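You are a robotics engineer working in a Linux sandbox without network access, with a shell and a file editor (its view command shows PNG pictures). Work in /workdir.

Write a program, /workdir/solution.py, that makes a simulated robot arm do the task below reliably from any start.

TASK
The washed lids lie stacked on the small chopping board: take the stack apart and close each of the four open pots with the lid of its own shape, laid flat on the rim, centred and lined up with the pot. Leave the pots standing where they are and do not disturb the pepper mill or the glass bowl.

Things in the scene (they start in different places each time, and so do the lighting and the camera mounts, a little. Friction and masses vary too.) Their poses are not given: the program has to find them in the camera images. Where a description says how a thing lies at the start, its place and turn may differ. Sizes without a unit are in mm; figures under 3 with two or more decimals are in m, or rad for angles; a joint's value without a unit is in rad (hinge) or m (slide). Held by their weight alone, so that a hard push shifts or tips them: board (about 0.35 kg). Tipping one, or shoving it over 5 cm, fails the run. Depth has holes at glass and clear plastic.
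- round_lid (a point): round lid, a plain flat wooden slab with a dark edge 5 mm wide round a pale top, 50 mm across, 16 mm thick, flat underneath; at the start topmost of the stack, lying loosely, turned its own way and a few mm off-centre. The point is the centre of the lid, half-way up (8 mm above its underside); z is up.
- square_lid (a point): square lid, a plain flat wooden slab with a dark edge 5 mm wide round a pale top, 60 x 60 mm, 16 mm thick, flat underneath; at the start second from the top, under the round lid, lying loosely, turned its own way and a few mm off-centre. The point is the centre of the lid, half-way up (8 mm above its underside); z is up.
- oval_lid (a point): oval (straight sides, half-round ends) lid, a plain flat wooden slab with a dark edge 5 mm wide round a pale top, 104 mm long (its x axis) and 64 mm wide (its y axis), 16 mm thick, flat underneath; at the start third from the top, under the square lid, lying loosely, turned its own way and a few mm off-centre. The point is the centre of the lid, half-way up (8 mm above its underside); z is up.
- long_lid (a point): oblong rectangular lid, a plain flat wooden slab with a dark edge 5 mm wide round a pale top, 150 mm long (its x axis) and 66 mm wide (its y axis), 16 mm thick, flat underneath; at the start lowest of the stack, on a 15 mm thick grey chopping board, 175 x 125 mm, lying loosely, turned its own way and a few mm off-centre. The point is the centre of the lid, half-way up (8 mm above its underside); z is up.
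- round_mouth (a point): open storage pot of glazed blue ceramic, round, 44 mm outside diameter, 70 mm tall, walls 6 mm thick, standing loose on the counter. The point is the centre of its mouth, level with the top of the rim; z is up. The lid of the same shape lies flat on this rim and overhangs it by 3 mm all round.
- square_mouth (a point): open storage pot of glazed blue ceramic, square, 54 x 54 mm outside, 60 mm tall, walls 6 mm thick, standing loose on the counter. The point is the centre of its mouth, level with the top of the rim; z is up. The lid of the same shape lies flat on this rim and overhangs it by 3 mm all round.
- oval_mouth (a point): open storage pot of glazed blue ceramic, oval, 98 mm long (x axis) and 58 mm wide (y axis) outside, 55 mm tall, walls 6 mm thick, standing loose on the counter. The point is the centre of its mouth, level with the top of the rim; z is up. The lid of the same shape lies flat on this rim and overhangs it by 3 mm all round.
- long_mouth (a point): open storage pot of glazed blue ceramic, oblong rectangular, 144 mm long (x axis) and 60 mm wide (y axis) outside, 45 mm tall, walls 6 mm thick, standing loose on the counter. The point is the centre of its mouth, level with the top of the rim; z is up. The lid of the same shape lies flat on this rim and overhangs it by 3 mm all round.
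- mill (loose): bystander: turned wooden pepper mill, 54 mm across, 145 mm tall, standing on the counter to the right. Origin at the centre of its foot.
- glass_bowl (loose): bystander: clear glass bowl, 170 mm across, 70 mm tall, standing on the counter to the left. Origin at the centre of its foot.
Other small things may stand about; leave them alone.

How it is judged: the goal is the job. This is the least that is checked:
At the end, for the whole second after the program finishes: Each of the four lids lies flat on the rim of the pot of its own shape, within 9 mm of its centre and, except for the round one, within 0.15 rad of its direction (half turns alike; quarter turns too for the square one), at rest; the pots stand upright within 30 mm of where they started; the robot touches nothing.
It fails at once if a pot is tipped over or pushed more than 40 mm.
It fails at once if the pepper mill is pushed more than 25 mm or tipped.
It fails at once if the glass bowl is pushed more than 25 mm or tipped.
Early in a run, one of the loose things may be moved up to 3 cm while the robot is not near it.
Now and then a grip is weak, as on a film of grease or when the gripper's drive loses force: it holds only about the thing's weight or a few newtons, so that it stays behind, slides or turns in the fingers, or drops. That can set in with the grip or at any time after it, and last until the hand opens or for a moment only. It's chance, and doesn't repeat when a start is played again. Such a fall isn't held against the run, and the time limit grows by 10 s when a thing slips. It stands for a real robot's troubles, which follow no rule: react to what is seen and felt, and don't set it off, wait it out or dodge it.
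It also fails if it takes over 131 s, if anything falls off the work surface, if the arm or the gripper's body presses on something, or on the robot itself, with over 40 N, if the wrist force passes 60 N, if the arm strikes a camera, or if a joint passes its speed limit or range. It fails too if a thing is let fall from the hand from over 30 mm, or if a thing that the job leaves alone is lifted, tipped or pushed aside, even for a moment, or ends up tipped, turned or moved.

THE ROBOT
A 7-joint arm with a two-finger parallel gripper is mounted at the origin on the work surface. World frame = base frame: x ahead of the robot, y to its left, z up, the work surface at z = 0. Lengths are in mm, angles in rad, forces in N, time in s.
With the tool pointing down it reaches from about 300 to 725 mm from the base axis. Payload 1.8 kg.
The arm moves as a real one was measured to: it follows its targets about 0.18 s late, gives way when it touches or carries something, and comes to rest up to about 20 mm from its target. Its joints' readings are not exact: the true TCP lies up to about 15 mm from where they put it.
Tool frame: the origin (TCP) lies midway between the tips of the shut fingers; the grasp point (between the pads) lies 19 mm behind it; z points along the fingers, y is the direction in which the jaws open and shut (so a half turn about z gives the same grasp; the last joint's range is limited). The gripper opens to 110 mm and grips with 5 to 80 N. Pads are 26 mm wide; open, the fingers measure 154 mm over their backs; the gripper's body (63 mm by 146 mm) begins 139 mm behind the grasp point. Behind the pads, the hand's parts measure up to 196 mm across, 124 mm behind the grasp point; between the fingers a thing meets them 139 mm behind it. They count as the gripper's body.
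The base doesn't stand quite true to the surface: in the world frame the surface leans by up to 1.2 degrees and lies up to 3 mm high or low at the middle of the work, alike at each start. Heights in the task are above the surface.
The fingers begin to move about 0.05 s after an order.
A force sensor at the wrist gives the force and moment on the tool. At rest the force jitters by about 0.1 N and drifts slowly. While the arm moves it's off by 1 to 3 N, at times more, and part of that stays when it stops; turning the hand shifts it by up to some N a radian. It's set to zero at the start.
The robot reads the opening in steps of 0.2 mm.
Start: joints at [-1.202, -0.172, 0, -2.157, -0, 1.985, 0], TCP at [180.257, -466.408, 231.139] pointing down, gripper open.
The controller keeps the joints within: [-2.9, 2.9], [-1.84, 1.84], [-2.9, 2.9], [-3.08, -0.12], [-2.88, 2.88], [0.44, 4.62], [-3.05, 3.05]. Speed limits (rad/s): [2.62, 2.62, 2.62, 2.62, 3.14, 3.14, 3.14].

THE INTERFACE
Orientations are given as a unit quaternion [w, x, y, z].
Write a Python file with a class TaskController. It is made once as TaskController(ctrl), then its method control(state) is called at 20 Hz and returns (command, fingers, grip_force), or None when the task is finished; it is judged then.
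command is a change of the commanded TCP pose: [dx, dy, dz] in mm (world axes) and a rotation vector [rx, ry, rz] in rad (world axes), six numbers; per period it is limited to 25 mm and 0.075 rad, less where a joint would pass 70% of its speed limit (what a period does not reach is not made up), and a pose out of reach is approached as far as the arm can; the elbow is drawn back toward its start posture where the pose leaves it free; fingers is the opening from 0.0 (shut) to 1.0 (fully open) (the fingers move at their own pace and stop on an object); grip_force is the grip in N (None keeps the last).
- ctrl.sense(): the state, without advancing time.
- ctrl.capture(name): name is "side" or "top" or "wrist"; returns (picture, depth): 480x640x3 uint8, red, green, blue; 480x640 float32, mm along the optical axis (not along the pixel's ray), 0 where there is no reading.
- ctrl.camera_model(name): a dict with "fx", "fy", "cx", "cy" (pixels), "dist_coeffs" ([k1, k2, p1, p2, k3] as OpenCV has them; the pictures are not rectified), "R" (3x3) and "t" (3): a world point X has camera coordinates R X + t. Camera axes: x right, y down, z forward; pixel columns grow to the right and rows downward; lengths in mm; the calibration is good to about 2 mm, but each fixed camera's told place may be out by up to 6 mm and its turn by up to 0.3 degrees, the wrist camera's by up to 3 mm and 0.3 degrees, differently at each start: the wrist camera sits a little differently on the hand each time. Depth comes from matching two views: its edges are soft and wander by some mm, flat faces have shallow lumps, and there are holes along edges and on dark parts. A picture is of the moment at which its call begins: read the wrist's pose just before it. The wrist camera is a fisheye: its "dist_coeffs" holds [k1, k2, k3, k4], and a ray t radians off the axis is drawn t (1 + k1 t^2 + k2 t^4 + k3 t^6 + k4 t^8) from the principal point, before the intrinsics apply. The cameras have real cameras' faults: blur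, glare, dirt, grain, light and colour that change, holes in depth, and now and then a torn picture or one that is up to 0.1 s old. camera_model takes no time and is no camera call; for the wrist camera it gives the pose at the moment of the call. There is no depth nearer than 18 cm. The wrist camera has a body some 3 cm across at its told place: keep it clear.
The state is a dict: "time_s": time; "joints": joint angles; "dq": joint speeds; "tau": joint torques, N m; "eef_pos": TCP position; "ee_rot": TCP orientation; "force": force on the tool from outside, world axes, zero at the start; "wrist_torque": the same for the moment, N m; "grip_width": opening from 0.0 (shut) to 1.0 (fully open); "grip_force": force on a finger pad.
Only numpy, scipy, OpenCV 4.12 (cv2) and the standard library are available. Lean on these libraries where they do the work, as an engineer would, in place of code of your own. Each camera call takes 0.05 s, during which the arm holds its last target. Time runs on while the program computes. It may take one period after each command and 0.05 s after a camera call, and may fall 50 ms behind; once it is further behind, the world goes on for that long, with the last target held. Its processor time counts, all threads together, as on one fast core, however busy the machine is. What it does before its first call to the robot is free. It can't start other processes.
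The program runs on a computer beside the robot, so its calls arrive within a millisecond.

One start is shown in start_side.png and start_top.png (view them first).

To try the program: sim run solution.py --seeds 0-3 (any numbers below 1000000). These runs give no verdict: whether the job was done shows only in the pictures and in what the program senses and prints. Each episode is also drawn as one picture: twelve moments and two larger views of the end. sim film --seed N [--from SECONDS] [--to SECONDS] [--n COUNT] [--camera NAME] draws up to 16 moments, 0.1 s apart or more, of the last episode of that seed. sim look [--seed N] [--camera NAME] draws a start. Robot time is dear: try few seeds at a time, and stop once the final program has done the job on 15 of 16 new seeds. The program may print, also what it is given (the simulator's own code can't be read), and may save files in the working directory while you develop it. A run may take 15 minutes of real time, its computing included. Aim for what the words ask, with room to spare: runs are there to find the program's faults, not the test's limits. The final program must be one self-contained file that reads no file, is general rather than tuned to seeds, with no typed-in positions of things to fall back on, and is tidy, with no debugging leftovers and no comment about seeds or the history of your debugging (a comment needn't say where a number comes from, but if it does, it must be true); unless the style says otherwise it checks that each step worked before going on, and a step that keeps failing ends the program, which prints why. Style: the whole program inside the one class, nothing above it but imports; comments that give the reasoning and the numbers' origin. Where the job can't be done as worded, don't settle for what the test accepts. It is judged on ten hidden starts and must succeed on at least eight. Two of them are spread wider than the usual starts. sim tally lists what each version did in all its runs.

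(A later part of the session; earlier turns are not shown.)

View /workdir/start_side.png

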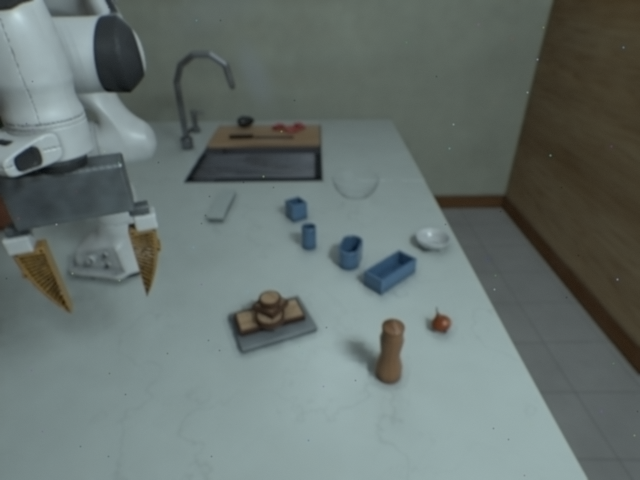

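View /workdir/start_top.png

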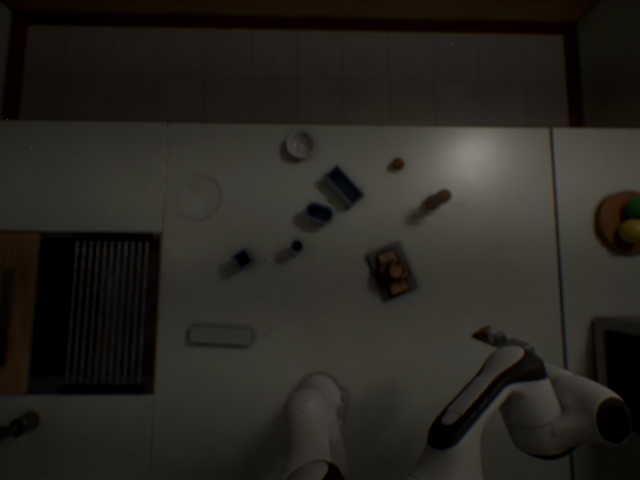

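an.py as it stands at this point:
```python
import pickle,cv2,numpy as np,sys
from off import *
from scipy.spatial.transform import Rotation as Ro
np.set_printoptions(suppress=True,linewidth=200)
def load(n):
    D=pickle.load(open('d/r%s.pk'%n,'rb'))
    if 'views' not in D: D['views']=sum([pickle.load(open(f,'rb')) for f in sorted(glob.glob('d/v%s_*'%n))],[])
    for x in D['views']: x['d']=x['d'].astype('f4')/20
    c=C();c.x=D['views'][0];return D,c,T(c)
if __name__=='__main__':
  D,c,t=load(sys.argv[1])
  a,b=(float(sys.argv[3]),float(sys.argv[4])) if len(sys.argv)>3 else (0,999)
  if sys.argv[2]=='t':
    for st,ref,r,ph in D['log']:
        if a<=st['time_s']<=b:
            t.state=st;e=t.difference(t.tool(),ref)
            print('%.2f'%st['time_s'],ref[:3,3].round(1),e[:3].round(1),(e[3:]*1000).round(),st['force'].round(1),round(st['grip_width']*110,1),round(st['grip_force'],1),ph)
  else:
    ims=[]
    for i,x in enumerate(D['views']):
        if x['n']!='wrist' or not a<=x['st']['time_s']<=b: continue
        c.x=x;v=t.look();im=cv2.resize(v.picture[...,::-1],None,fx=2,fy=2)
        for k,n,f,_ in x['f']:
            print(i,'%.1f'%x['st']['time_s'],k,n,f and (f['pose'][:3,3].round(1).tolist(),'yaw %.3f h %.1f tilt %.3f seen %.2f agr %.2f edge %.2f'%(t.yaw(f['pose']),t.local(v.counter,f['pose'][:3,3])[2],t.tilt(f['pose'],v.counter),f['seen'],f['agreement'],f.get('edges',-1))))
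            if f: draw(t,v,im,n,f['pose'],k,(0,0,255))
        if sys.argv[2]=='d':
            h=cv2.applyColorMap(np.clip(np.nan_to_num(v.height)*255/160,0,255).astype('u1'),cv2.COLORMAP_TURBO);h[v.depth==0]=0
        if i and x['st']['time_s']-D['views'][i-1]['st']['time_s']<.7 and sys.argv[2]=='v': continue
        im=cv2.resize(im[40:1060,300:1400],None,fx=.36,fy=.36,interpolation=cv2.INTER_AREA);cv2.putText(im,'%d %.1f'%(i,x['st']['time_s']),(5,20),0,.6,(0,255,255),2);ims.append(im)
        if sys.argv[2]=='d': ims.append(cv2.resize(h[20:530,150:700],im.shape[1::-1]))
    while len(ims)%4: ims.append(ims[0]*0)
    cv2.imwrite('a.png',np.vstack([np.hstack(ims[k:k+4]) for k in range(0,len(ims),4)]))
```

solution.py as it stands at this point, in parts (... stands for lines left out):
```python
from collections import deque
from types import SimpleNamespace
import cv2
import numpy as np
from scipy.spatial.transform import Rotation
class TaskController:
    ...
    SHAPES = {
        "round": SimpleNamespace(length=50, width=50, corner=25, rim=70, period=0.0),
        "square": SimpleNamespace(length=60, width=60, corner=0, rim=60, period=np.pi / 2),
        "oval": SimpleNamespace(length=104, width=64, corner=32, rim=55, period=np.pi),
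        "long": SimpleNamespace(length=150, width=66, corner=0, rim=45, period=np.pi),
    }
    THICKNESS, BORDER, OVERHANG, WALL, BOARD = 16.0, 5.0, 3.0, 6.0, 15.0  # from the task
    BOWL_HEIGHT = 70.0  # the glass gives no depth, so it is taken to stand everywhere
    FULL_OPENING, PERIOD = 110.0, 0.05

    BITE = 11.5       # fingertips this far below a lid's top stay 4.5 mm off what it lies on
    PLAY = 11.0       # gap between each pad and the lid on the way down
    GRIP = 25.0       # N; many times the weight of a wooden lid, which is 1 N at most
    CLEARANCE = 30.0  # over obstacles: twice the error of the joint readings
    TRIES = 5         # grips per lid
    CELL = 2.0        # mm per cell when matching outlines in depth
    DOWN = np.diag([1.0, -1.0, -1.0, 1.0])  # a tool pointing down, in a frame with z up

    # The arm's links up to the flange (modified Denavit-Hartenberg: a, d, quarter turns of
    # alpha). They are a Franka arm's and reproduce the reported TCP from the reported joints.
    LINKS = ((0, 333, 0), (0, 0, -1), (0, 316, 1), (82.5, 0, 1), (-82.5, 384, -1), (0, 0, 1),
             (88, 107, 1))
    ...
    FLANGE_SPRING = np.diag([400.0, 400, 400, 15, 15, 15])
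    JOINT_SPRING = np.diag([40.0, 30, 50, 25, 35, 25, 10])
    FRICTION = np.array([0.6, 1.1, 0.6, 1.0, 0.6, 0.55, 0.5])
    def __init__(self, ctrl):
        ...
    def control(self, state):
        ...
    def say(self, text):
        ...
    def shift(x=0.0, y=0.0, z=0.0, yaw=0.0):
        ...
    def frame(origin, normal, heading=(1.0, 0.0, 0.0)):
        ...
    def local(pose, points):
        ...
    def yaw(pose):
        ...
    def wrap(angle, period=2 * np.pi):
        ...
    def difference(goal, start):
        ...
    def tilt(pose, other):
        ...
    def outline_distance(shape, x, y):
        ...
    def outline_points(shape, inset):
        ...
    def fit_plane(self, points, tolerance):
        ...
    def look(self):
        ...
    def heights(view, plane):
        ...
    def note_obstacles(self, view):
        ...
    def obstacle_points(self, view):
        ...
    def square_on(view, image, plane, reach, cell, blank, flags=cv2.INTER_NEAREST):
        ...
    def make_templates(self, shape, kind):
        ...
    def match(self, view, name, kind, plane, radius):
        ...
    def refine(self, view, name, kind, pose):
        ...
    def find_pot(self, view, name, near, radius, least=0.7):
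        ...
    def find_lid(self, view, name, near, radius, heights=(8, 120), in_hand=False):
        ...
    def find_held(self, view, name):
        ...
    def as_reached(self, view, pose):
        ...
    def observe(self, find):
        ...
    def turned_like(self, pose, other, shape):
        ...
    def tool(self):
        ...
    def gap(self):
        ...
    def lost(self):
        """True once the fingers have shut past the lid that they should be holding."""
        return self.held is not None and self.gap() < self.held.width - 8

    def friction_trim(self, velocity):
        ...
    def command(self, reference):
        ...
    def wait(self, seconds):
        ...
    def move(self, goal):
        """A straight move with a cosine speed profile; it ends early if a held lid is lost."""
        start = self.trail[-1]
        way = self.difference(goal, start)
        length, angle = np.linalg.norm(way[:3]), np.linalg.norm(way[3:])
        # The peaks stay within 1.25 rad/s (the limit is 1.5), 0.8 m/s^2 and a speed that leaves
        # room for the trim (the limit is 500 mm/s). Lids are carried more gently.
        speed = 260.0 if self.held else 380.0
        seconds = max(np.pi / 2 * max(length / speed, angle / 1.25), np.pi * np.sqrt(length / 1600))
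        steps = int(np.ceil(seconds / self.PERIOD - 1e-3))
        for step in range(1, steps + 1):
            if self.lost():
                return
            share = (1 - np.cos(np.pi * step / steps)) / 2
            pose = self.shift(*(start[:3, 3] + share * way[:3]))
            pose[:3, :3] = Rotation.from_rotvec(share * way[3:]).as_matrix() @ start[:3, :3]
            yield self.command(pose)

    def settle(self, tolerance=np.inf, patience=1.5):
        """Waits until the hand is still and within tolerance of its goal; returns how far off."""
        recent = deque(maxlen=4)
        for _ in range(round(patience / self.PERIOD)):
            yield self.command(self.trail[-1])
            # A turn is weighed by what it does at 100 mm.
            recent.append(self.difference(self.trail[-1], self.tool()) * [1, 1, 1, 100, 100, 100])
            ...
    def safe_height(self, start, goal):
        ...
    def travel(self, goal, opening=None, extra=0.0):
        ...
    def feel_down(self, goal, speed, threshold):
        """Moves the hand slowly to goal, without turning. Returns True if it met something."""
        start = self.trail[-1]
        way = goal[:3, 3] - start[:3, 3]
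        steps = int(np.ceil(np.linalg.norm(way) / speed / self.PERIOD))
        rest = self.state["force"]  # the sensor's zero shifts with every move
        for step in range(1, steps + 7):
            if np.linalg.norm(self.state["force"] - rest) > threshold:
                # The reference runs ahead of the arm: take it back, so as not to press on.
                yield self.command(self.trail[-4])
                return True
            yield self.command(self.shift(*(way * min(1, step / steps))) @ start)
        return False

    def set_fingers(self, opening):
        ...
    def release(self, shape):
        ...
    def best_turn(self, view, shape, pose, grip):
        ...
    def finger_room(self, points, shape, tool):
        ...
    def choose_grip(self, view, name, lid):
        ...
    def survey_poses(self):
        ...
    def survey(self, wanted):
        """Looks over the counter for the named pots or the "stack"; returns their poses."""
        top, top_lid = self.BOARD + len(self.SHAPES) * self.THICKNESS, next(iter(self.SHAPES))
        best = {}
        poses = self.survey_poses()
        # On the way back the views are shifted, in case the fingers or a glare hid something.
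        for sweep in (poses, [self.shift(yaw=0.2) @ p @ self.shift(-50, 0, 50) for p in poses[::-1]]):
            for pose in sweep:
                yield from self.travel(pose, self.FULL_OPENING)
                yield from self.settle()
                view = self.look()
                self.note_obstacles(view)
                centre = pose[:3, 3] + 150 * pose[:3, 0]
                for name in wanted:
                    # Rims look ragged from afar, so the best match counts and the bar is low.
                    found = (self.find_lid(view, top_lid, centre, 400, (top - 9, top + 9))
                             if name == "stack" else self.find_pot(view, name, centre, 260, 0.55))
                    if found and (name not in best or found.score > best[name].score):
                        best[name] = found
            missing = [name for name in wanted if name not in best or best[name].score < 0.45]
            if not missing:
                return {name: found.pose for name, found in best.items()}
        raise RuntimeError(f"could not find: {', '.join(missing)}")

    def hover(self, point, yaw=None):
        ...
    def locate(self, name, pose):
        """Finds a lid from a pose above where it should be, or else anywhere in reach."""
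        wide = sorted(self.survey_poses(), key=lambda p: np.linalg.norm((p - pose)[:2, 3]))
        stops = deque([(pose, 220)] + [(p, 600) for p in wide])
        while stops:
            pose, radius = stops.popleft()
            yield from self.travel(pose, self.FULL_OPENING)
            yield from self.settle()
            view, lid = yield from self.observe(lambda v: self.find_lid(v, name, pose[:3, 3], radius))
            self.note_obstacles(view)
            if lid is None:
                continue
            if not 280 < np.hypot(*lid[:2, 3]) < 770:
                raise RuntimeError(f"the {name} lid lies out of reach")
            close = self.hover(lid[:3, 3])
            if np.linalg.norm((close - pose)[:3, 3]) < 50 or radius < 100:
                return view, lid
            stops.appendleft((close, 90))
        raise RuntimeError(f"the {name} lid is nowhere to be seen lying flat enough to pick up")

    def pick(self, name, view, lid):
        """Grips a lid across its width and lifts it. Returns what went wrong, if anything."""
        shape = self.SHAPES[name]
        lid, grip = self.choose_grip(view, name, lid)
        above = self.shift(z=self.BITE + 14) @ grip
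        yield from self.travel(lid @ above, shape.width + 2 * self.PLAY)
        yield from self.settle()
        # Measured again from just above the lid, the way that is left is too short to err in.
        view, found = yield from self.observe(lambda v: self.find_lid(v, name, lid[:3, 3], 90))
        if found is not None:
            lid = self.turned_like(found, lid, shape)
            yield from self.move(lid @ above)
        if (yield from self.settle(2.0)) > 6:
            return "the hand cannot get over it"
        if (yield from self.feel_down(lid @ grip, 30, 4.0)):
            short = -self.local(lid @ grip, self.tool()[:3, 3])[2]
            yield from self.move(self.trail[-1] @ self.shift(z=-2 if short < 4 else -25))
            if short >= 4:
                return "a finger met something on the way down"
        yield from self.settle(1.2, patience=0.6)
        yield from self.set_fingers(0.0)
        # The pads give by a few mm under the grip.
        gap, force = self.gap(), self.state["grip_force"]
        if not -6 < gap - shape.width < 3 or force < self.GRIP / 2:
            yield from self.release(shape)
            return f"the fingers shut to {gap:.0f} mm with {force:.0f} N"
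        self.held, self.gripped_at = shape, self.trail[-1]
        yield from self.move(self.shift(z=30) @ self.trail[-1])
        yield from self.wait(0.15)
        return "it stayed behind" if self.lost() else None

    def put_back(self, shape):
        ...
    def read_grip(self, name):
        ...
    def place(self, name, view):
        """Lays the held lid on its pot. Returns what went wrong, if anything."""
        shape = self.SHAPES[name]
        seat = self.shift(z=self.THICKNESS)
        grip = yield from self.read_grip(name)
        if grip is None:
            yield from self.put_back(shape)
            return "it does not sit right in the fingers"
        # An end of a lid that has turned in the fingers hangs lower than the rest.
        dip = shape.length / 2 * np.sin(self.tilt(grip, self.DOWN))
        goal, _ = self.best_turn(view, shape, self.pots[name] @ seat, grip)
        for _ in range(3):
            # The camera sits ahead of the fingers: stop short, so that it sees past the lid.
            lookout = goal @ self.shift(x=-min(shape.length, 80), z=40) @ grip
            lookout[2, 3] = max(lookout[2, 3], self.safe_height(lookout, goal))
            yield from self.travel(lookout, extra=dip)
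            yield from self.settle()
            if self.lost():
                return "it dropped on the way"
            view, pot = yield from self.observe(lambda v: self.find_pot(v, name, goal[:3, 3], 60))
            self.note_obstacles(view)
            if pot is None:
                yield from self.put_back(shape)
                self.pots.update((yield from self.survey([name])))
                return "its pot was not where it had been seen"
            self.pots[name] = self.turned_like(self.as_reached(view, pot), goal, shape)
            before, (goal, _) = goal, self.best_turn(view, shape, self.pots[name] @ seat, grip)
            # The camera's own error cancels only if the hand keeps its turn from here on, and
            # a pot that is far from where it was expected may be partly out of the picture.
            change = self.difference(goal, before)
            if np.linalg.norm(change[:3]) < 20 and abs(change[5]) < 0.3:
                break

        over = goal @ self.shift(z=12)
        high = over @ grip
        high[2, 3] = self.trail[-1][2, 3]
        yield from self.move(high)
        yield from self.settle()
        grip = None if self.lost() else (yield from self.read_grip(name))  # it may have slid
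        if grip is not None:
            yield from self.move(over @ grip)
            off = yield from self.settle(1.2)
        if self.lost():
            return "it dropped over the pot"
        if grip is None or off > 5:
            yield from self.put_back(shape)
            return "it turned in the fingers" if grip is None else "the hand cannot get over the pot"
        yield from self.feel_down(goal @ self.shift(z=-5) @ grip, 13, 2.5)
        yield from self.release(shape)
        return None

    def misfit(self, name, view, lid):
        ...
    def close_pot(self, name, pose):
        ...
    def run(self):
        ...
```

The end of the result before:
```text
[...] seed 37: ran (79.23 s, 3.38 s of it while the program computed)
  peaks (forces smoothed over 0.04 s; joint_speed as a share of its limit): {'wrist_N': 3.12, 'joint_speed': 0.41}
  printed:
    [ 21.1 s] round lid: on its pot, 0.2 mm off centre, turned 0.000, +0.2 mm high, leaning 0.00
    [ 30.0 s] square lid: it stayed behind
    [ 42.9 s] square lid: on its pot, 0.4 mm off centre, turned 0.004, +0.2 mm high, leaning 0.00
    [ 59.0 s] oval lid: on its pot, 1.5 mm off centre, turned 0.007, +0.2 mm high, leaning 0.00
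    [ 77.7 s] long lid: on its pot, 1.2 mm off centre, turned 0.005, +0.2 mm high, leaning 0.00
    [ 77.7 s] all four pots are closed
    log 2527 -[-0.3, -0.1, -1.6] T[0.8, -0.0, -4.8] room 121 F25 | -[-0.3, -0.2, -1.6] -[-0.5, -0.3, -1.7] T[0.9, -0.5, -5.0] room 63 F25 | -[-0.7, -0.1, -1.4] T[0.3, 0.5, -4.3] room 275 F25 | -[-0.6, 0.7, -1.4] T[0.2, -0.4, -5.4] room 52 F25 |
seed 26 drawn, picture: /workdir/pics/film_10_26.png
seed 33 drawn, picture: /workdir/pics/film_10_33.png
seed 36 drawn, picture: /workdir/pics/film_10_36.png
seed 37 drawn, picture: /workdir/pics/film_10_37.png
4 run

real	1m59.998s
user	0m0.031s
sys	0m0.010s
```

```bash
cd /workdir; python3 - <<'E'
s=open('solution.py').read()
s=s.replace("    BITE = 11.5       # fingertips this far below a lid's top stay 4.5 mm off what it lies on","    BITE = 12.5       # fingertips this far below a lid's top stay 3.5 mm off what it lies on")
s=s.replace("self.settle(1.2, patience=0.6)","self.settle(2.0, patience=0.6)")
open('solution.py','w').write(s)
E
cat > drop.py <<'E'

class TaskController(TaskController):
    done=None
    def control(s,st):
        r=super().control(st)
        if s.done is None: s.done={};s.rn=np.random.default_rng(int(abs(st['joints'][0])*1e7));s.at=None;s.k=0;s.n=0
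        if r is None: return r
        if s.held is not None and s.held.width not in s.done and s.n<3:
            s.done[s.held.width]=1
            if s.rn.random()<.75: s.at=st['time_s']+s.rn.uniform(1.3,4.5);s.n+=1
        if s.at and st['time_s']>s.at and s.held is not None: s.at=None;s.k=3;s.w=s.held.width;s.say('INJECT drop at %s'%st['eef_pos'].round())
        if s.k: s.k-=1;return r[0],(s.w+4)/110,r[2]
        return r
E
cat solution.py hook.py drop.py > devdrop.py; sim run devdrop.py --seeds 18,20
```

```text
seed 18: ran (102.72 s, 3.57 s of it while the program computed)
  peaks (forces smoothed over 0.04 s; joint_speed as a share of its limit): {'wrist_N': 3.17, 'joint_speed': 0.44}
  printed:
    [ 14.2 s] INJECT drop at [655.  -2. 119.]
    [ 17.4 s] round lid: it dropped on the way
    [ 30.9 s] round lid: on its pot, 0.6 mm off centre, turned 0.000, +0.5 mm high, leaning 0.00
    [ 39.8 s] INJECT drop at [427.  25. 111.]
    [ 41.3 s] square lid: it dropped on the way
    [ 53.4 s] square lid: on its pot, 0.8 mm off centre, turned 0.000, +0.7 mm high, leaning 0.00
    [ 71.4 s] oval lid: on its pot, 1.5 mm off centre, turned 0.000, +0.7 mm high, leaning 0.00
    [ 82.1 s] INJECT drop at [663.  99. 114.]
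    [ 85.8 s] long lid: it dropped on the way
    [ 99.0 s] long lid: on its pot, 1.3 mm off centre, turned 0.005, +0.6 mm high, leaning 0.00
    [101.2 s] square lid: on its pot, 0.9 mm off centre, turned 0.000, +0.8 mm high, leaning 0.00
    [101.2 s] all four pots are closed
    log 0234 -[-0.9, -0.6, -1.5] -[-0.1, 0.4, -1.7] T[0.4, 0.5, -5.2] room inf F25 | -[-0.7, -0.0, -1.7] -[-1.1, 0.0, -1.7] -[0.6, -0.4, -3.0] room 97 F10 | -[0.2, 0.2, -1.5] T[0.5, -0.2, -7.2] room 104 F25 | -[-1.6, -0.5, -1.4] -[-0.2, -0.7, -1.4] T[0.3, 0.3, -5.4] room 103 F25 |
seed 20: ran (95.79 s, 2.69 s of it while the program computed)
  peaks (forces smoothed over 0.04 s; joint_speed as a share of its limit): {'wrist_N': 2.85, 'joint_speed': 0.41}
  printed:
    [ 14.8 s] round lid: it stayed behind
    [ 18.1 s] INJECT drop at [ 674. -194.   77.]
    [ 27.7 s] round lid: on its pot, 1.8 mm off centre, turned 0.000, -0.1 mm high, leaning 0.00
    [ 37.2 s] INJECT drop at [449.  23. 119.]
    [ 40.4 s] square lid: it dropped on the way
    [ 52.9 s] square lid: on its pot, 1.3 mm off centre, turned 0.000, -0.1 mm high, leaning 0.00
    [ 62.6 s] INJECT drop at [611. -93. 112.]
    [ 64.5 s] oval lid: it dropped on the way
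    [ 77.2 s] oval lid: on its pot, 1.0 mm off centre, turned 0.007, -0.1 mm high, leaning 0.00
    [ 94.2 s] long lid: on its pot, 0.6 mm off centre, turned 0.010, +0.0 mm high, leaning 0.00
    [ 94.2 s] all four pots are closed
    log 0232 -[-1.0, -0.9, -1.7] -[-0.4, -0.4, -1.3] -[-0.1, 0.5, -2.9] room inf F11 | -[0.1, -0.4, -1.6] -[-0.1, -1.3, -2.4] T[0.3, 0.3, -4.2] room 287 F25 | -[0.5, -0.4, -1.4] -[-0.4, -0.6, -1.5] T[0.2, 0.6, -3.9] room 309 F25 | -[-0.8, 0.1, -1.3] T[-0.0, 0.4, -4.3] room 31 F25 |
seed 18 drawn, picture: /workdir/pics/film_12_18.png
seed 20 drawn, picture: /workdir/pics/film_12_20.png
2 run
```

```bash
cd /workdir; cat > sel.py <<'E'
from an import *
ims=[]
for spec in sys.argv[1:]:
    n,*ts=spec.split(',');D,c,t=load(n);V=D['views']
    for tm in map(float,ts):
        x=min(V,key=lambda x:abs(x['st']['time_s']-tm));c.x=x;v=t.look();im=cv2.resize(v.picture[...,::-1],None,fx=2,fy=2)
        for k,nm,f,_ in x['f']:
            print(n,'%.1f'%x['st']['time_s'],k,nm,f and (f['pose'][:3,3].round(1).tolist(),'h %.1f tilt %.3f seen %.2f agr %.2f edge %.2f'%(t.local(v.counter,f['pose'][:3,3])[2],t.tilt(f['pose'],v.counter),f['seen'],f['agreement'],f['edges'])))
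            if f: draw(t,v,im,nm,f['pose'],k,(0,0,255))
        im=cv2.resize(im[40:1000],None,fx=.3,fy=.3,interpolation=cv2.INTER_AREA);cv2.putText(im,'%s %.1f'%(n,x['st']['time_s']),(5,20),0,.6,(0,255,255),2)
        h=cv2.applyColorMap(np.clip(np.nan_to_num(v.height)*255/130,0,255).astype('u1'),cv2.COLORMAP_TURBO);h[v.depth==0]=0
        ims.append(np.vstack([im,cv2.resize(h[20:500],im.shape[1::-1])]))
while len(ims)%3: ims.append(ims[0]*0)
cv2.imwrite('a.png',np.vstack([np.hstack(ims[k:k+3]) for k in range(0,len(ims),3)]))
E
python3 sel.py 0234,17.3,41.2,85.7 0232,14.7,40.3,64.4; python3 an.py 0232 t 11.5 19.5 | awk 'NR%2' | cut -c1-120
```

View /workdir/a.png

```text
0234 17.3 lid round ([598.2, -6.7, 19.5], 'h 15.9 tilt 0.000 seen 1.00 agr 0.96 edge 0.04')
0234 41.2 lid square ([428.8, 21.9, 19.0], 'h 16.3 tilt 0.000 seen 0.99 agr 0.93 edge 0.65')
0234 85.7 lid long ([619.7, 95.0, 34.3], 'h 31.4 tilt 0.000 seen 0.94 agr 0.94 edge 0.68')
0232 14.7 lid round ([674.2, -195.8, 87.8], 'h 78.9 tilt 0.000 seen 0.96 agr 0.98 edge 0.78')
0232 40.3 lid square ([411.7, 41.8, 21.5], 'h 16.1 tilt 0.000 seen 0.99 agr 0.96 edge 0.74')
0232 64.3 lid oval ([564.2, -47.9, 23.6], 'h 16.1 tilt 0.000 seen 0.94 agr 0.97 edge 0.73')
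11.54 [ 672.2 -191.6   90.1] [0.9 0.5 6.2] [ 3. -2.  3.] [-0.1 -1.1  0.1] 71.9 0.0 close_pot/pick/feel_down/feel_down
11.64 [ 672.2 -191.7   87.2] [0.1 0.7 7.2] [ 3. -1.  5.] [-0.4 -0.5  0.2] 71.9 0.0 close_pot/pick/feel_down/feel_down
11.74 [ 672.2 -191.8   84.2] [-0.5  1.   7.9] [ 3. -1.  6.] [-0.  -0.5  0.2] 71.9 0.0 close_pot/pick/feel_down/feel_down
11.84 [ 672.2 -191.9   81.3] [-0.9  1.1  8.4] [ 3. -1.  6.] [-0.3 -0.2 -0.1] 71.9 0.0 close_pot/pick/feel_down/feel_down
11.94 [ 672.2 -192.    78.3] [-1.1  1.   8.3] [ 2. -1.  5.] [-0.5 -0.3 -0.1] 71.9 0.0 close_pot/pick/feel_down/feel_down
12.04 [ 672.2 -192.1   75.4] [-1.1  0.8  7.8] [ 2. -1.  4.] [-0.2 -0.7  0.1] 71.9 0.0 close_pot/pick/feel_down/feel_down
12.14 [ 672.2 -192.1   75.4] [-0.9  0.5  4.3] [ 1. -0.  4.] [ 0.1 -0.4 -0.4] 71.9 0.0 close_pot/pick/feel_down/feel_down
12.24 [ 672.2 -192.1   75.4] [-1.3  0.3  1.8] [1. 2. 3.] [ 0.3 -0.7 -0.3] 71.9 0.0 close_pot/pick/feel_down/feel_down
12.34 [ 672.2 -192.1   75.4] [-1.4  0.2  1.7] [-1.  2.  2.] [-0.7 -0.8 -0. ] 71.9 0.0 close_pot/pick/feel_down/feel_down
12.44 [ 672.2 -192.1   75.4] [-1.3  0.6  1.6] [-1.  2.  2.] [-0.3 -0.5  0.2] 71.9 0.0 close_pot/pick/settle
12.54 [ 672.2 -192.1   75.4] [-1.2  0.9  1.5] [1. 2. 2.] [-0.6 -0.7 -0.1] 71.9 0.0 close_pot/pick/settle
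12.64 [ 672.2 -192.1   75.4] [-1.3  0.6  1.5] [1. 2. 2.] [-0.4 -0.5 -0.2] 71.9 0.0 close_pot/pick/set_fingers
12.74 [ 672.2 -192.1   75.4] [-1.4  0.2  1.5] [1. 2. 2.] [-0.4 -0.7 -0. ] 46.5 24.3 close_pot/pick/set_fingers
12.84 [ 672.2 -192.1   75.4] [-1.5  0.1  1.5] [0. 2. 1.] [-0.3 -0.5  0.7] 46.5 25.0 close_pot/pick/set_fingers
12.94 [ 672.2 -192.1   78.9] [-1.5  0.2 -2.1] [0. 2. 1.] [-0.4 -0.7  0.6] 45.0 18.7 close_pot/pick/move
13.04 [ 672.2 -192.1   87.8] [ -1.2   0.1 -10.7] [-0.  2.  2.] [-0.5 -0.2 -0.8] 49.0 1.0 close_pot/pick/move
13.14 [ 672.2 -192.1   97.9] [  0.1  -0.7 -18.1] [-3.  1.  4.] [-0.8 -0.2 -0.8] 49.0 0.7 close_pot/pick/move
13.24 [ 672.2 -192.1  104.5] [  1.4  -1.4 -19.5] [-6. -0.  5.] [-0.2 -0.6  0.6] 47.0 0.3 close_pot/pick/move
13.34 [ 672.2 -192.1  104.5] [  2.2  -1.3 -13.4] [-5. -1.  5.] [-0.5 -0.7 -0.1] 9.2 0.0 close_pot/pick/wait
13.44 [ 672.2 -192.1  105.4] [ 2.9 -1.2 -9.9] [-4. -5.  3.] [-0.4 -1.  -0. ] 1.2 0.0 close_pot/locate/travel/move
13.54 [ 672.2 -192.1  111.3] [  2.5  -1.1 -13. ] [-3. -6.  1.] [-0.1 -0.5 -0.3] 0.5 0.0 close_pot/locate/travel/move
13.64 [ 672.2 -192.1  118.8] [  0.7  -0.5 -15. ] [-0. -0. -0.] [-0.8 -0.5 -0.6] 0.5 0.0 close_pot/locate/travel/move
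13.74 [ 672.2 -192.1  122.1] [  0.5  -0.1 -10.6] [ 0.  1. -0.] [-0.3 -1.   0.3] 0.5 0.0 close_pot/locate/travel/move
13.84 [ 672.8 -192.3  125.2] [ 0.6  0.4 -8.2] [-6. -2.  0.] [-0.1 -0.2  0.3] 0.5 0.0 close_pot/locate/travel/move
13.94 [ 674.  -192.8  132.4] [ -0.3   1.4 -13.4] [-20.  -4.   0.] [-0.4 -0.1 -1. ] 26.4 0.0 close_pot/locate/travel/move
14.04 [ 675.  -193.3  138.1] [ -2.2   1.7 -14.8] [-26.   1.  -2.] [ 0.3 -0.3 -1.2] 66.2 0.0 close_pot/locate/travel/move
14.14 [ 675.2 -193.3  139. ] [-2.3 -0.5 -9.2] [-24.   3.  -6.] [-0.3 -0.3  0. ] 101.8 0.0 close_pot/locate/settle
14.24 [ 675.2 -193.3  139. ] [-1.4 -3.2 -5.1] [-22.   0. -10.] [-1.1 -0.8  0.6] 109.0 0.0 close_pot/locate/settle
14.34 [ 675.2 -193.3  139. ] [-1.1 -4.7 -4.1] [-22.  -1. -13.] [ 0.  -0.6 -0.3] 110.0 0.0 close_pot/locate/settle
14.44 [ 675.2 -193.3  139. ] [-1.8 -3.6 -2.2] [-16.   1. -12.] [-0.1 -0.3  0.2] 110.0 0.0 close_pot/locate/settle
14.54 [ 675.2 -193.3  139. ] [-1.7 -2.6  0.5] [-12.   3. -10.] [-0.2 -0.5 -0.2] 110.0 0.0 close_pot/locate/settle
14.64 [ 675.2 -193.3  139. ] [-0.7 -2.2  1.6] [-12.   1. -10.] [-0.2 -0.7  0.1] 110.0 0.0 close_pot/locate/settle
14.74 [ 675.2 -193.3  139. ] [-0.6 -1.8  1.4] [-12.   1.  -9.] [-0.1 -0.5  0.2] 110.0 0.0 close_pot/locate/observe/wait
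14.94 [ 674.9 -193.7  135.8] [-0.4 -1.   4.3] [-4.  1. -8.] [-0.4 -0.4 -0.1] 110.0 0.0 close_pot/pick/travel/move
15.04 [ 674.4 -194.5  128.6] [ 0.1 -0.2 10.8] [12.  2. -8.] [-0.1 -0.2  1.1] 84.9 0.0 close_pot/pick/travel/move
15.14 [ 674.1 -195.2  122.9] [ 1.   0.3 12.7] [24. -1. -8.] [-0.5 -1.4  0.2] 73.7 0.0 close_pot/pick/travel/move
15.24 [ 674.  -195.3  121.3] [0.5 0.3 9.1] [21. -1. -6.] [-0.3 -1.1 -0.6] 72.2 0.0 close_pot/pick/travel/move
15.34 [ 674.  -195.3  115.8] [-0.4  1.2 11.3] [17.  1. -4.] [-0.6 -0.5  0.3] 71.9 0.0 close_pot/pick/travel/move
15.44 [ 674.  -195.3  108. ] [ 1.1  2.3 15.3] [15. -3. -2.] [ 0.4 -0.4  1.1] 71.9 0.0 close_pot/pick/travel/move
15.54 [ 674.  -195.3  102.5] [ 2.   2.1 13. ] [12. -5.  1.] [-0.5  0.2 -0.7] 71.9 0.0 close_pot/pick/travel/move
15.64 [ 674.  -195.3  101.8] [1.6 1.6 5.8] [10. -2.  3.] [ 0.4 -0.7 -1.2] 71.9 0.0 close_pot/pick/settle
15.74 [ 674.  -195.3  101.8] [0.8 1.6 1.3] [10.  1.  4.] [-0.3 -0.9 -0.7] 71.9 0.0 close_pot/pick/settle
15.84 [ 674.  -195.3  101.8] [0.6 1.6 0.8] [10.  2.  4.] [-0.2 -0.4  0.3] 71.9 0.0 close_pot/pick/settle
15.99 [ 674.1 -194.8  101.7] [0.3 1.2 0.6] [10.  3.  4.] [-0.  -0.6  0. ] 71.9 0.0 close_pot/pick/move
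16.14 [ 674.5 -193.6  101.7] [-0.1 -0.2  0.3] [8. 3. 3.] [-0.4 -0.3 -0.1] 71.9 0.0 close_pot/pick/move
16.24 [ 674.5 -193.6  101.7] [ 1.   0.2 -0.5] [ 7. -1. -4.] [-0.2 -0.3 -0.1] 71.9 0.0 close_pot/pick/settle
16.34 [ 674.5 -193.6  101.7] [ 1.   0.5 -1.2] [ 7. -1. -4.] [-0.5 -0.6 -0.2] 71.9 0.0 close_pot/pick/settle
16.44 [ 674.5 -193.7   98.7] [0.9 0.2 1.8] [ 5. -1. -3.] [-0.4 -0.7 -0.2] 71.9 0.0 close_pot/pick/feel_down/feel_down
16.54 [ 674.5 -193.8   95.8] [1.  0.1 4.1] [ 5. -2. -3.] [ 0.2 -0.8  0.4] 71.9 0.0 close_pot/pick/feel_down/feel_down
16.64 [ 674.5 -193.9   92.8] [0.7 0.3 5.1] [ 4. -3. -3.] [ 0.2 -0.2  0.1] 71.9 0.0 close_pot/pick/feel_down/feel_down
16.74 [ 674.5 -194.    89.9] [0.1 0.4 6.1] [ 4. -2. -3.] [-0.4 -0.2  0. ] 71.9 0.0 close_pot/pick/feel_down/feel_down
16.84 [ 674.5 -194.1   87. ] [-0.4  0.4  7. ] [ 3. -2. -2.] [-0.3 -0.9 -0. ] 71.9 0.0 close_pot/pick/feel_down/feel_down
16.94 [ 674.6 -194.3   84. ] [-0.6  0.5  7.3] [ 3. -2. -2.] [-0.1 -0.6 -0.1] 71.9 0.0 close_pot/pick/feel_down/feel_down
17.04 [ 674.6 -194.4   81.1] [-0.6  0.5  7.2] [ 3. -1. -1.] [-0.2 -0.2  0.4] 71.9 0.0 close_pot/pick/feel_down/feel_down
17.14 [ 674.6 -194.5   78.1] [-0.5  0.4  6.7] [ 2. -1. -1.] [-0.5 -0.6  0.1] 71.9 0.0 close_pot/pick/feel_down/feel_down
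17.24 [ 674.6 -194.6   75.2] [-0.4  0.4  6.4] [ 2. -1. -1.] [ 0.2 -0.6 -0.1] 71.9 0.0 close_pot/pick/feel_down/feel_down
17.34 [ 674.6 -194.6   75.2] [-0.3  0.3  3.2] [ 2. -1. -0.] [-0.  -0.7  0.3] 71.9 0.0 close_pot/pick/feel_down/feel_down
17.44 [ 674.6 -194.6   75.2] [-0.5  0.3  1.3] [ 2.  1. -0.] [ 0.  -0.6 -0.4] 71.9 0.0 close_pot/pick/feel_down/feel_down
17.54 [ 674.6 -194.6   75.2] [-0.5  0.2  1.3] [2. 1. 0.] [-0.5 -0.5 -0.3] 71.9 0.0 close_pot/pick/feel_down/feel_down
17.64 [ 674.6 -194.6   75.2] [-0.5  0.2  1.3] [1. 1. 0.] [-0.2 -0.5 -0.2] 71.9 0.0 close_pot/pick/settle
17.74 [ 674.6 -194.6   75.2] [-0.6  0.2  1.3] [1. 1. 0.] [-0.4 -0.6 -0. ] 71.9 0.0 close_pot/pick/settle
17.84 [ 674.6 -194.6   75.2] [-0.6  0.1  1.3] [1. 1. 0.] [-0.2 -0.6 -0.4] 71.9 0.0 close_pot/pick/set_fingers
17.94 [ 674.6 -194.6   75.2] [-0.6  0.1  1.3] [1. 1. 0.] [-0.4 -0.6 -0.2] 46.3 16.1 close_pot/pick/set_fingers
18.04 [ 674.6 -194.6   75.2] [-0.6  0.1  1.3] [1. 1. 0.] [-0.4 -0.6 -0.1] 44.3 25.0 close_pot/pick/set_fingers
18.14 [ 674.6 -194.6   76.1] [-0.6  0.1  0.4] [1. 1. 0.] [-0.2 -0.5 -0. ] 44.3 25.0 close_pot/pick/move
18.24 [ 674.6 -194.6   82.7] [-0.6  0.1 -6.2] [1. 1. 0.] [-0.1 -0.4  0. ] 50.0 0.0 close_pot/pick/move
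18.34 [ 674.6 -194.6   92.8] [ -0.   -0.2 -15.3] [0. 0. 1.] [-0.  -0.6 -0.9] 53.5 0.0 close_pot/pick/move
18.44 [ 674.6 -194.6  101.7] [  0.7  -0.5 -20.3] [-0. -0.  1.] [-0.3 -0.6 -0.4] 43.6 25.0 close_pot/pick/move
18.54 [ 674.6 -194.6  105.2] [  1.2  -0.7 -18. ] [-1. -1.  1.] [-0.1 -0.3  0.1] 43.6 25.0 close_pot/pick/move
18.64 [ 674.6 -194.6  105.2] [  1.3  -0.7 -12.2] [-1. -2.  0.] [-0.6 -0.3 -0.4] 45.8 11.7 close_pot/pick/wait
18.74 [ 674.6 -194.6  105.2] [ 1.5 -0.7 -8. ] [-1. -4.  0.] [-0.5 -0.6 -0.3] 45.8 11.4 close_pot/place/read_grip/observe
18.94 [ 674.6 -194.6  108.4] [-0.2 -0.1 -6. ] [-1. -2.  0.] [ 0.1 -0.4 -0.4] 45.8 11.4 close_pot/place/travel/move
19.04 [ 674.6 -194.6  115.6] [ -0.8   0.1 -11.6] [-0.  0. -0.] [-0.4 -0.4 -0.6] 45.8 11.4 close_pot/place/travel/move
19.14 [ 674.6 -194.6  121.4] [ -0.6   0.1 -13.2] [ 0.  2. -0.] [ 0.1 -0.7 -0.5] 45.8 11.4 close_pot/place/travel/move
19.24 [ 674.1 -194.7  122.3] [ 0.7 -0.1 -8.9] [-0.  1. -1.] [ 0.5 -0.8 -0.8] 45.8 11.4 close_pot/place/travel/move
19.34 [ 670.3 -195.7  122.4] [ 5.2  0.8 -6. ] [-1. -2. -1.] [-0.6 -0.7  0.2] 45.8 11.4 close_pot/place/travel/move
19.44 [ 662.9 -197.6  122.6] [11.9  2.8 -4.8] [-1. -2. -1.] [ 0.1 -0.3 -0.1] 45.8 11.4 close_pot/place/travel/move
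```

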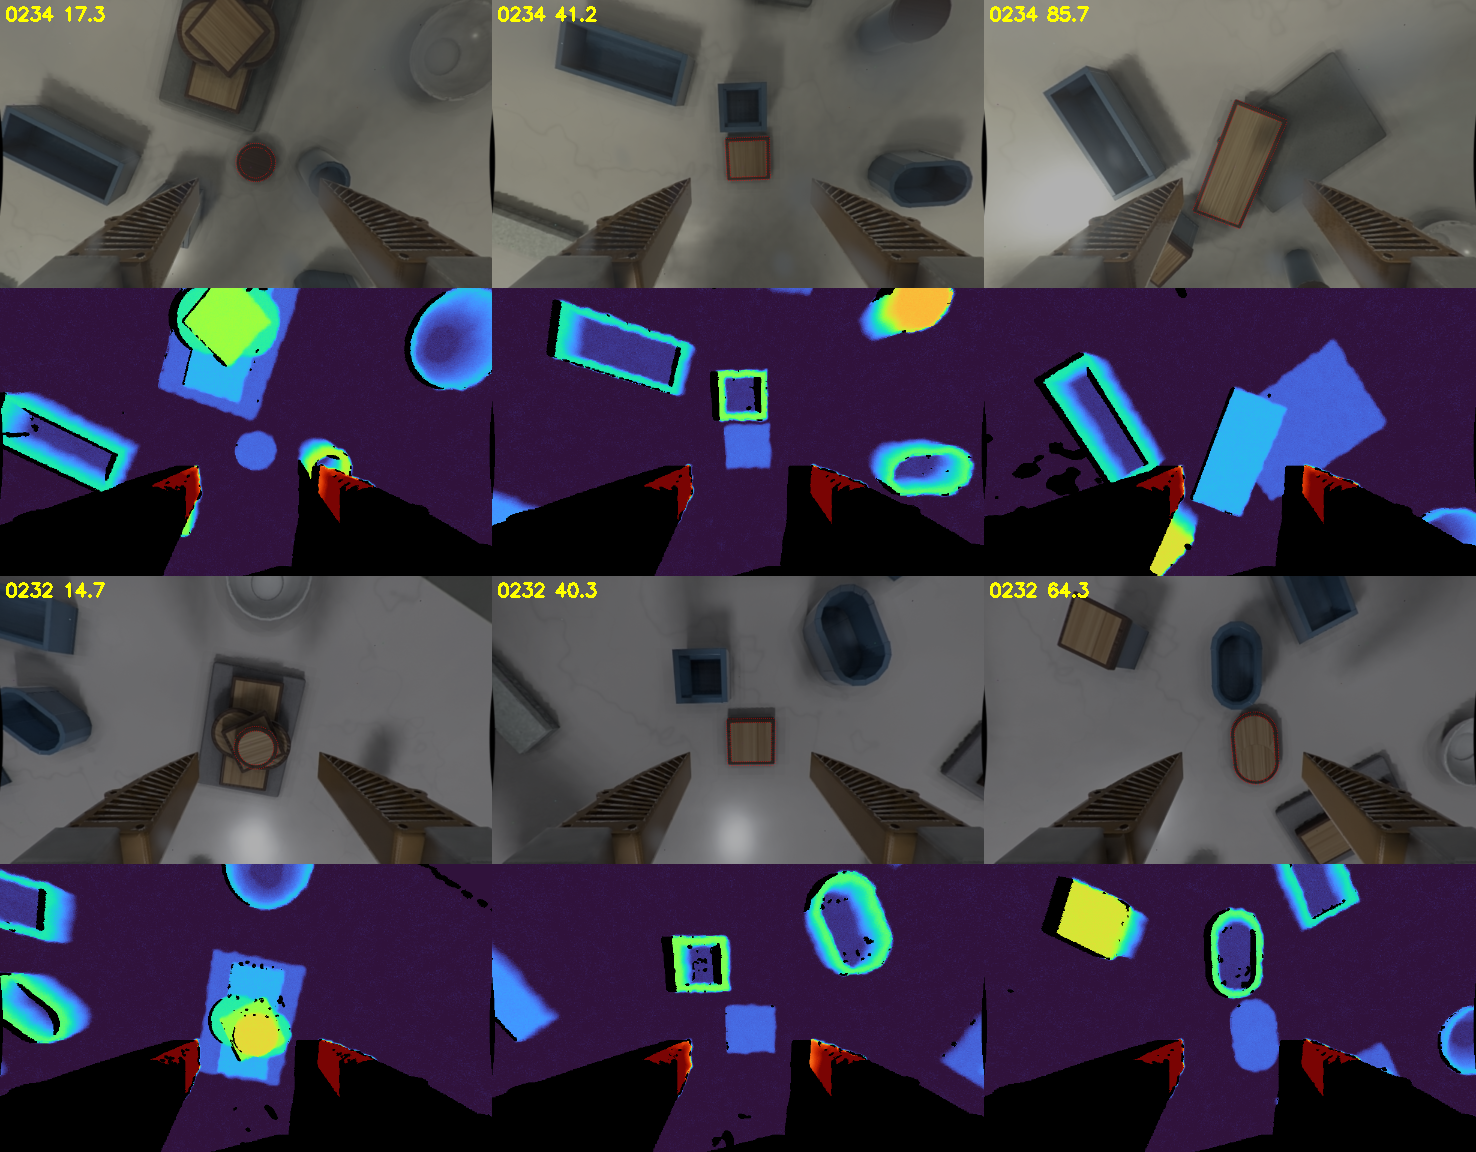

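```bash
cd /workdir; python3 - <<'E'
s=open('solution.py').read()
def rep(a,b):
    global s
    assert s.count(a)==1,a;s=s.replace(a,b)
rep("self.held.width - 8","self.held.width - 14")
rep('''        # The pads give by a few mm under the grip.
''','''        # The pads give under the grip, by up to about 6 mm on the round lid.
''')
rep("if not -6 < gap - shape.width < 3 or force < self.GRIP / 2:","if not -10 < gap - shape.width < 3 or force < self.FEEBLE:")
rep("    CLEARANCE = 30.0 ","    FEEBLE = 8.0      # N; a pad force under this is not trusted to carry a lid\n    CLEARANCE = 30.0 ")
rep('''        return "it stayed behind" if self.lost() else None
''','''        if self.lost():
            return "it stayed behind"
        if self.state["grip_force"] < self.FEEBLE:
            yield from self.set_down(shape)
            return "the grip went weak"
        return None

    def set_down(self, shape):
        """Lowers a lid onto the place it was taken from and lets go, unless it falls first."""
        if not self.lost():
            yield from self.feel_down(self.gripped_at, 40, 8.0)
        if not self.lost():
            yield from self.release(shape)
''')
rep('''        yield from self.settle()
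        if not self.lost():
            yield from self.feel_down(self.gripped_at, 40, 8.0)
            yield from self.release(shape)
''','''        yield from self.settle()
        yield from self.set_down(shape)
''')
rep('''        for step in range(1, steps + 7):
''','''        for step in range(1, steps + 7):
            if self.lost():
                break
''')
open('solution.py','w').write(s)
E
cat > drop.py <<'E'

class TaskController(TaskController):
    done=None
    def control(s,st):
        r=super().control(st)
        if s.done is None: s.done={};s.k=0
        if r is None: return r
        if s.held is not None and s.held.width not in s.done and len(s.done)<3 and 'place' in s.log[-1][3]:
            p=st['eef_pos'][:2]
            d=min(np.linalg.norm(P[:2,3]-p)-s.SHAPES[n].width/2 for n,P in s.pots.items())
            if d<s.held.width*.3: s.done[s.held.width]=1;s.k=3;s.w=s.held.width;s.say('INJECT drop at %s'%st['eef_pos'].round())
        if s.k: s.k-=1;return r[0],(s.w+4)/110,r[2]
        return r
E
cat solution.py hook.py drop.py > devdrop.py; sim run devdrop.py --seeds 21,22,29
```

```text
seed 21: ran (25.57 s, 0.47 s of it while the program computed)
  peaks (forces smoothed over 0.04 s; joint_speed as a share of its limit): {'wrist_N': 3.17, 'joint_speed': 0.35}
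  printed:
    [ 15.4 s] INJECT drop at [547. -13. 120.]
    [ 24.3 s] stopped: the round lid is nowhere to be seen lying flat enough to pick up
    log 1247 -[-0.6, -0.2, -1.4]
seed 22: ran (57.25 s, 1.6 s of it while the program computed)
  peaks (forces smoothed over 0.04 s; joint_speed as a share of its limit): {'wrist_N': 2.4, 'joint_speed': 0.49}
  printed:
    [ 15.1 s] INJECT drop at [ 536. -197.  122.]
    [ 18.2 s] round lid: it dropped on the way
    [ 24.4 s] round lid: it stayed behind
    [ 37.1 s] round lid: on its pot, 1.3 mm off centre, turned 0.000, -0.4 mm high, leaning 0.00
    [ 46.0 s] INJECT drop at [634.  64. 120.]
    [ 56.0 s] stopped: the square lid is nowhere to be seen lying flat enough to pick up
    log 1604 -[-0.8, -0.6, -1.4] -[-0.3, -0.5, -1.6] -[-0.1, -0.8, -1.4] T[0.1, 0.5, -3.9] room 168 F25 | -[-0.1, -0.3, -1.7]
seed 29: ran (113.9 s, 2.55 s of it while the program computed)
  peaks (forces smoothed over 0.04 s; joint_speed as a share of its limit): {'wrist_N': 2.97, 'joint_speed': 0.48}
  printed:
    [ 15.9 s] round lid: it dropped on the way
    [ 22.4 s] INJECT drop at [ 402. -346.  129.]
    [ 25.2 s] round lid: it dropped over the pot
    [ 37.4 s] round lid: on its pot, 2.6 mm off centre, turned 0.000, -0.2 mm high, leaning 0.00
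    [ 46.8 s] square lid: the grip went weak
    [ 55.0 s] INJECT drop at [390. 228. 113.]
    [ 58.1 s] square lid: it dropped over the pot
    [ 70.4 s] square lid: on its pot, 1.5 mm off centre, turned 0.000, -0.3 mm high, leaning 0.00
    [ 82.2 s] INJECT drop at [617.  88. 112.]
    [ 84.0 s] oval lid: it dropped over the pot
    [ 96.2 s] oval lid: on its pot, 1.0 mm off centre, turned 0.006, +0.1 mm high, leaning 0.00
    [112.3 s] long lid: on its pot, 0.6 mm off centre, turned 0.005, +0.1 mm high, leaning 0.00
    [112.3 s] all four pots are closed
    log 6809 -[-0.3, -0.1, -1.8] -[-0.7, -0.5, -1.5] -[-0.1, 0.2, -2.1] T[0.2, 0.1, -4.3] room inf F25 | -[-0.2, -0.5, -1.6] -[-0.0, -1.1, -1.1] room 138 F7 | -[0.3, -0.6, -1.7] -[-0.3, -0.7, -2.7] T[0.1, -0.2, -4.2] room 434 F25 | -[0.3, -0.5, -1.6] -[-0.5, -0.2, -1.2] T[0.4, -0.0, -5.2] room 403 F25 | -[-0.8, 0.4, -1.8] T[0.6, -0.4, -5.5] room inf F25 |
seed 21 drawn, picture: /workdir/pics/film_15_21.png
seed 22 drawn, picture: /workdir/pics/film_15_22.png
seed 29 drawn, picture: /workdir/pics/film_15_29.png
3 run
```

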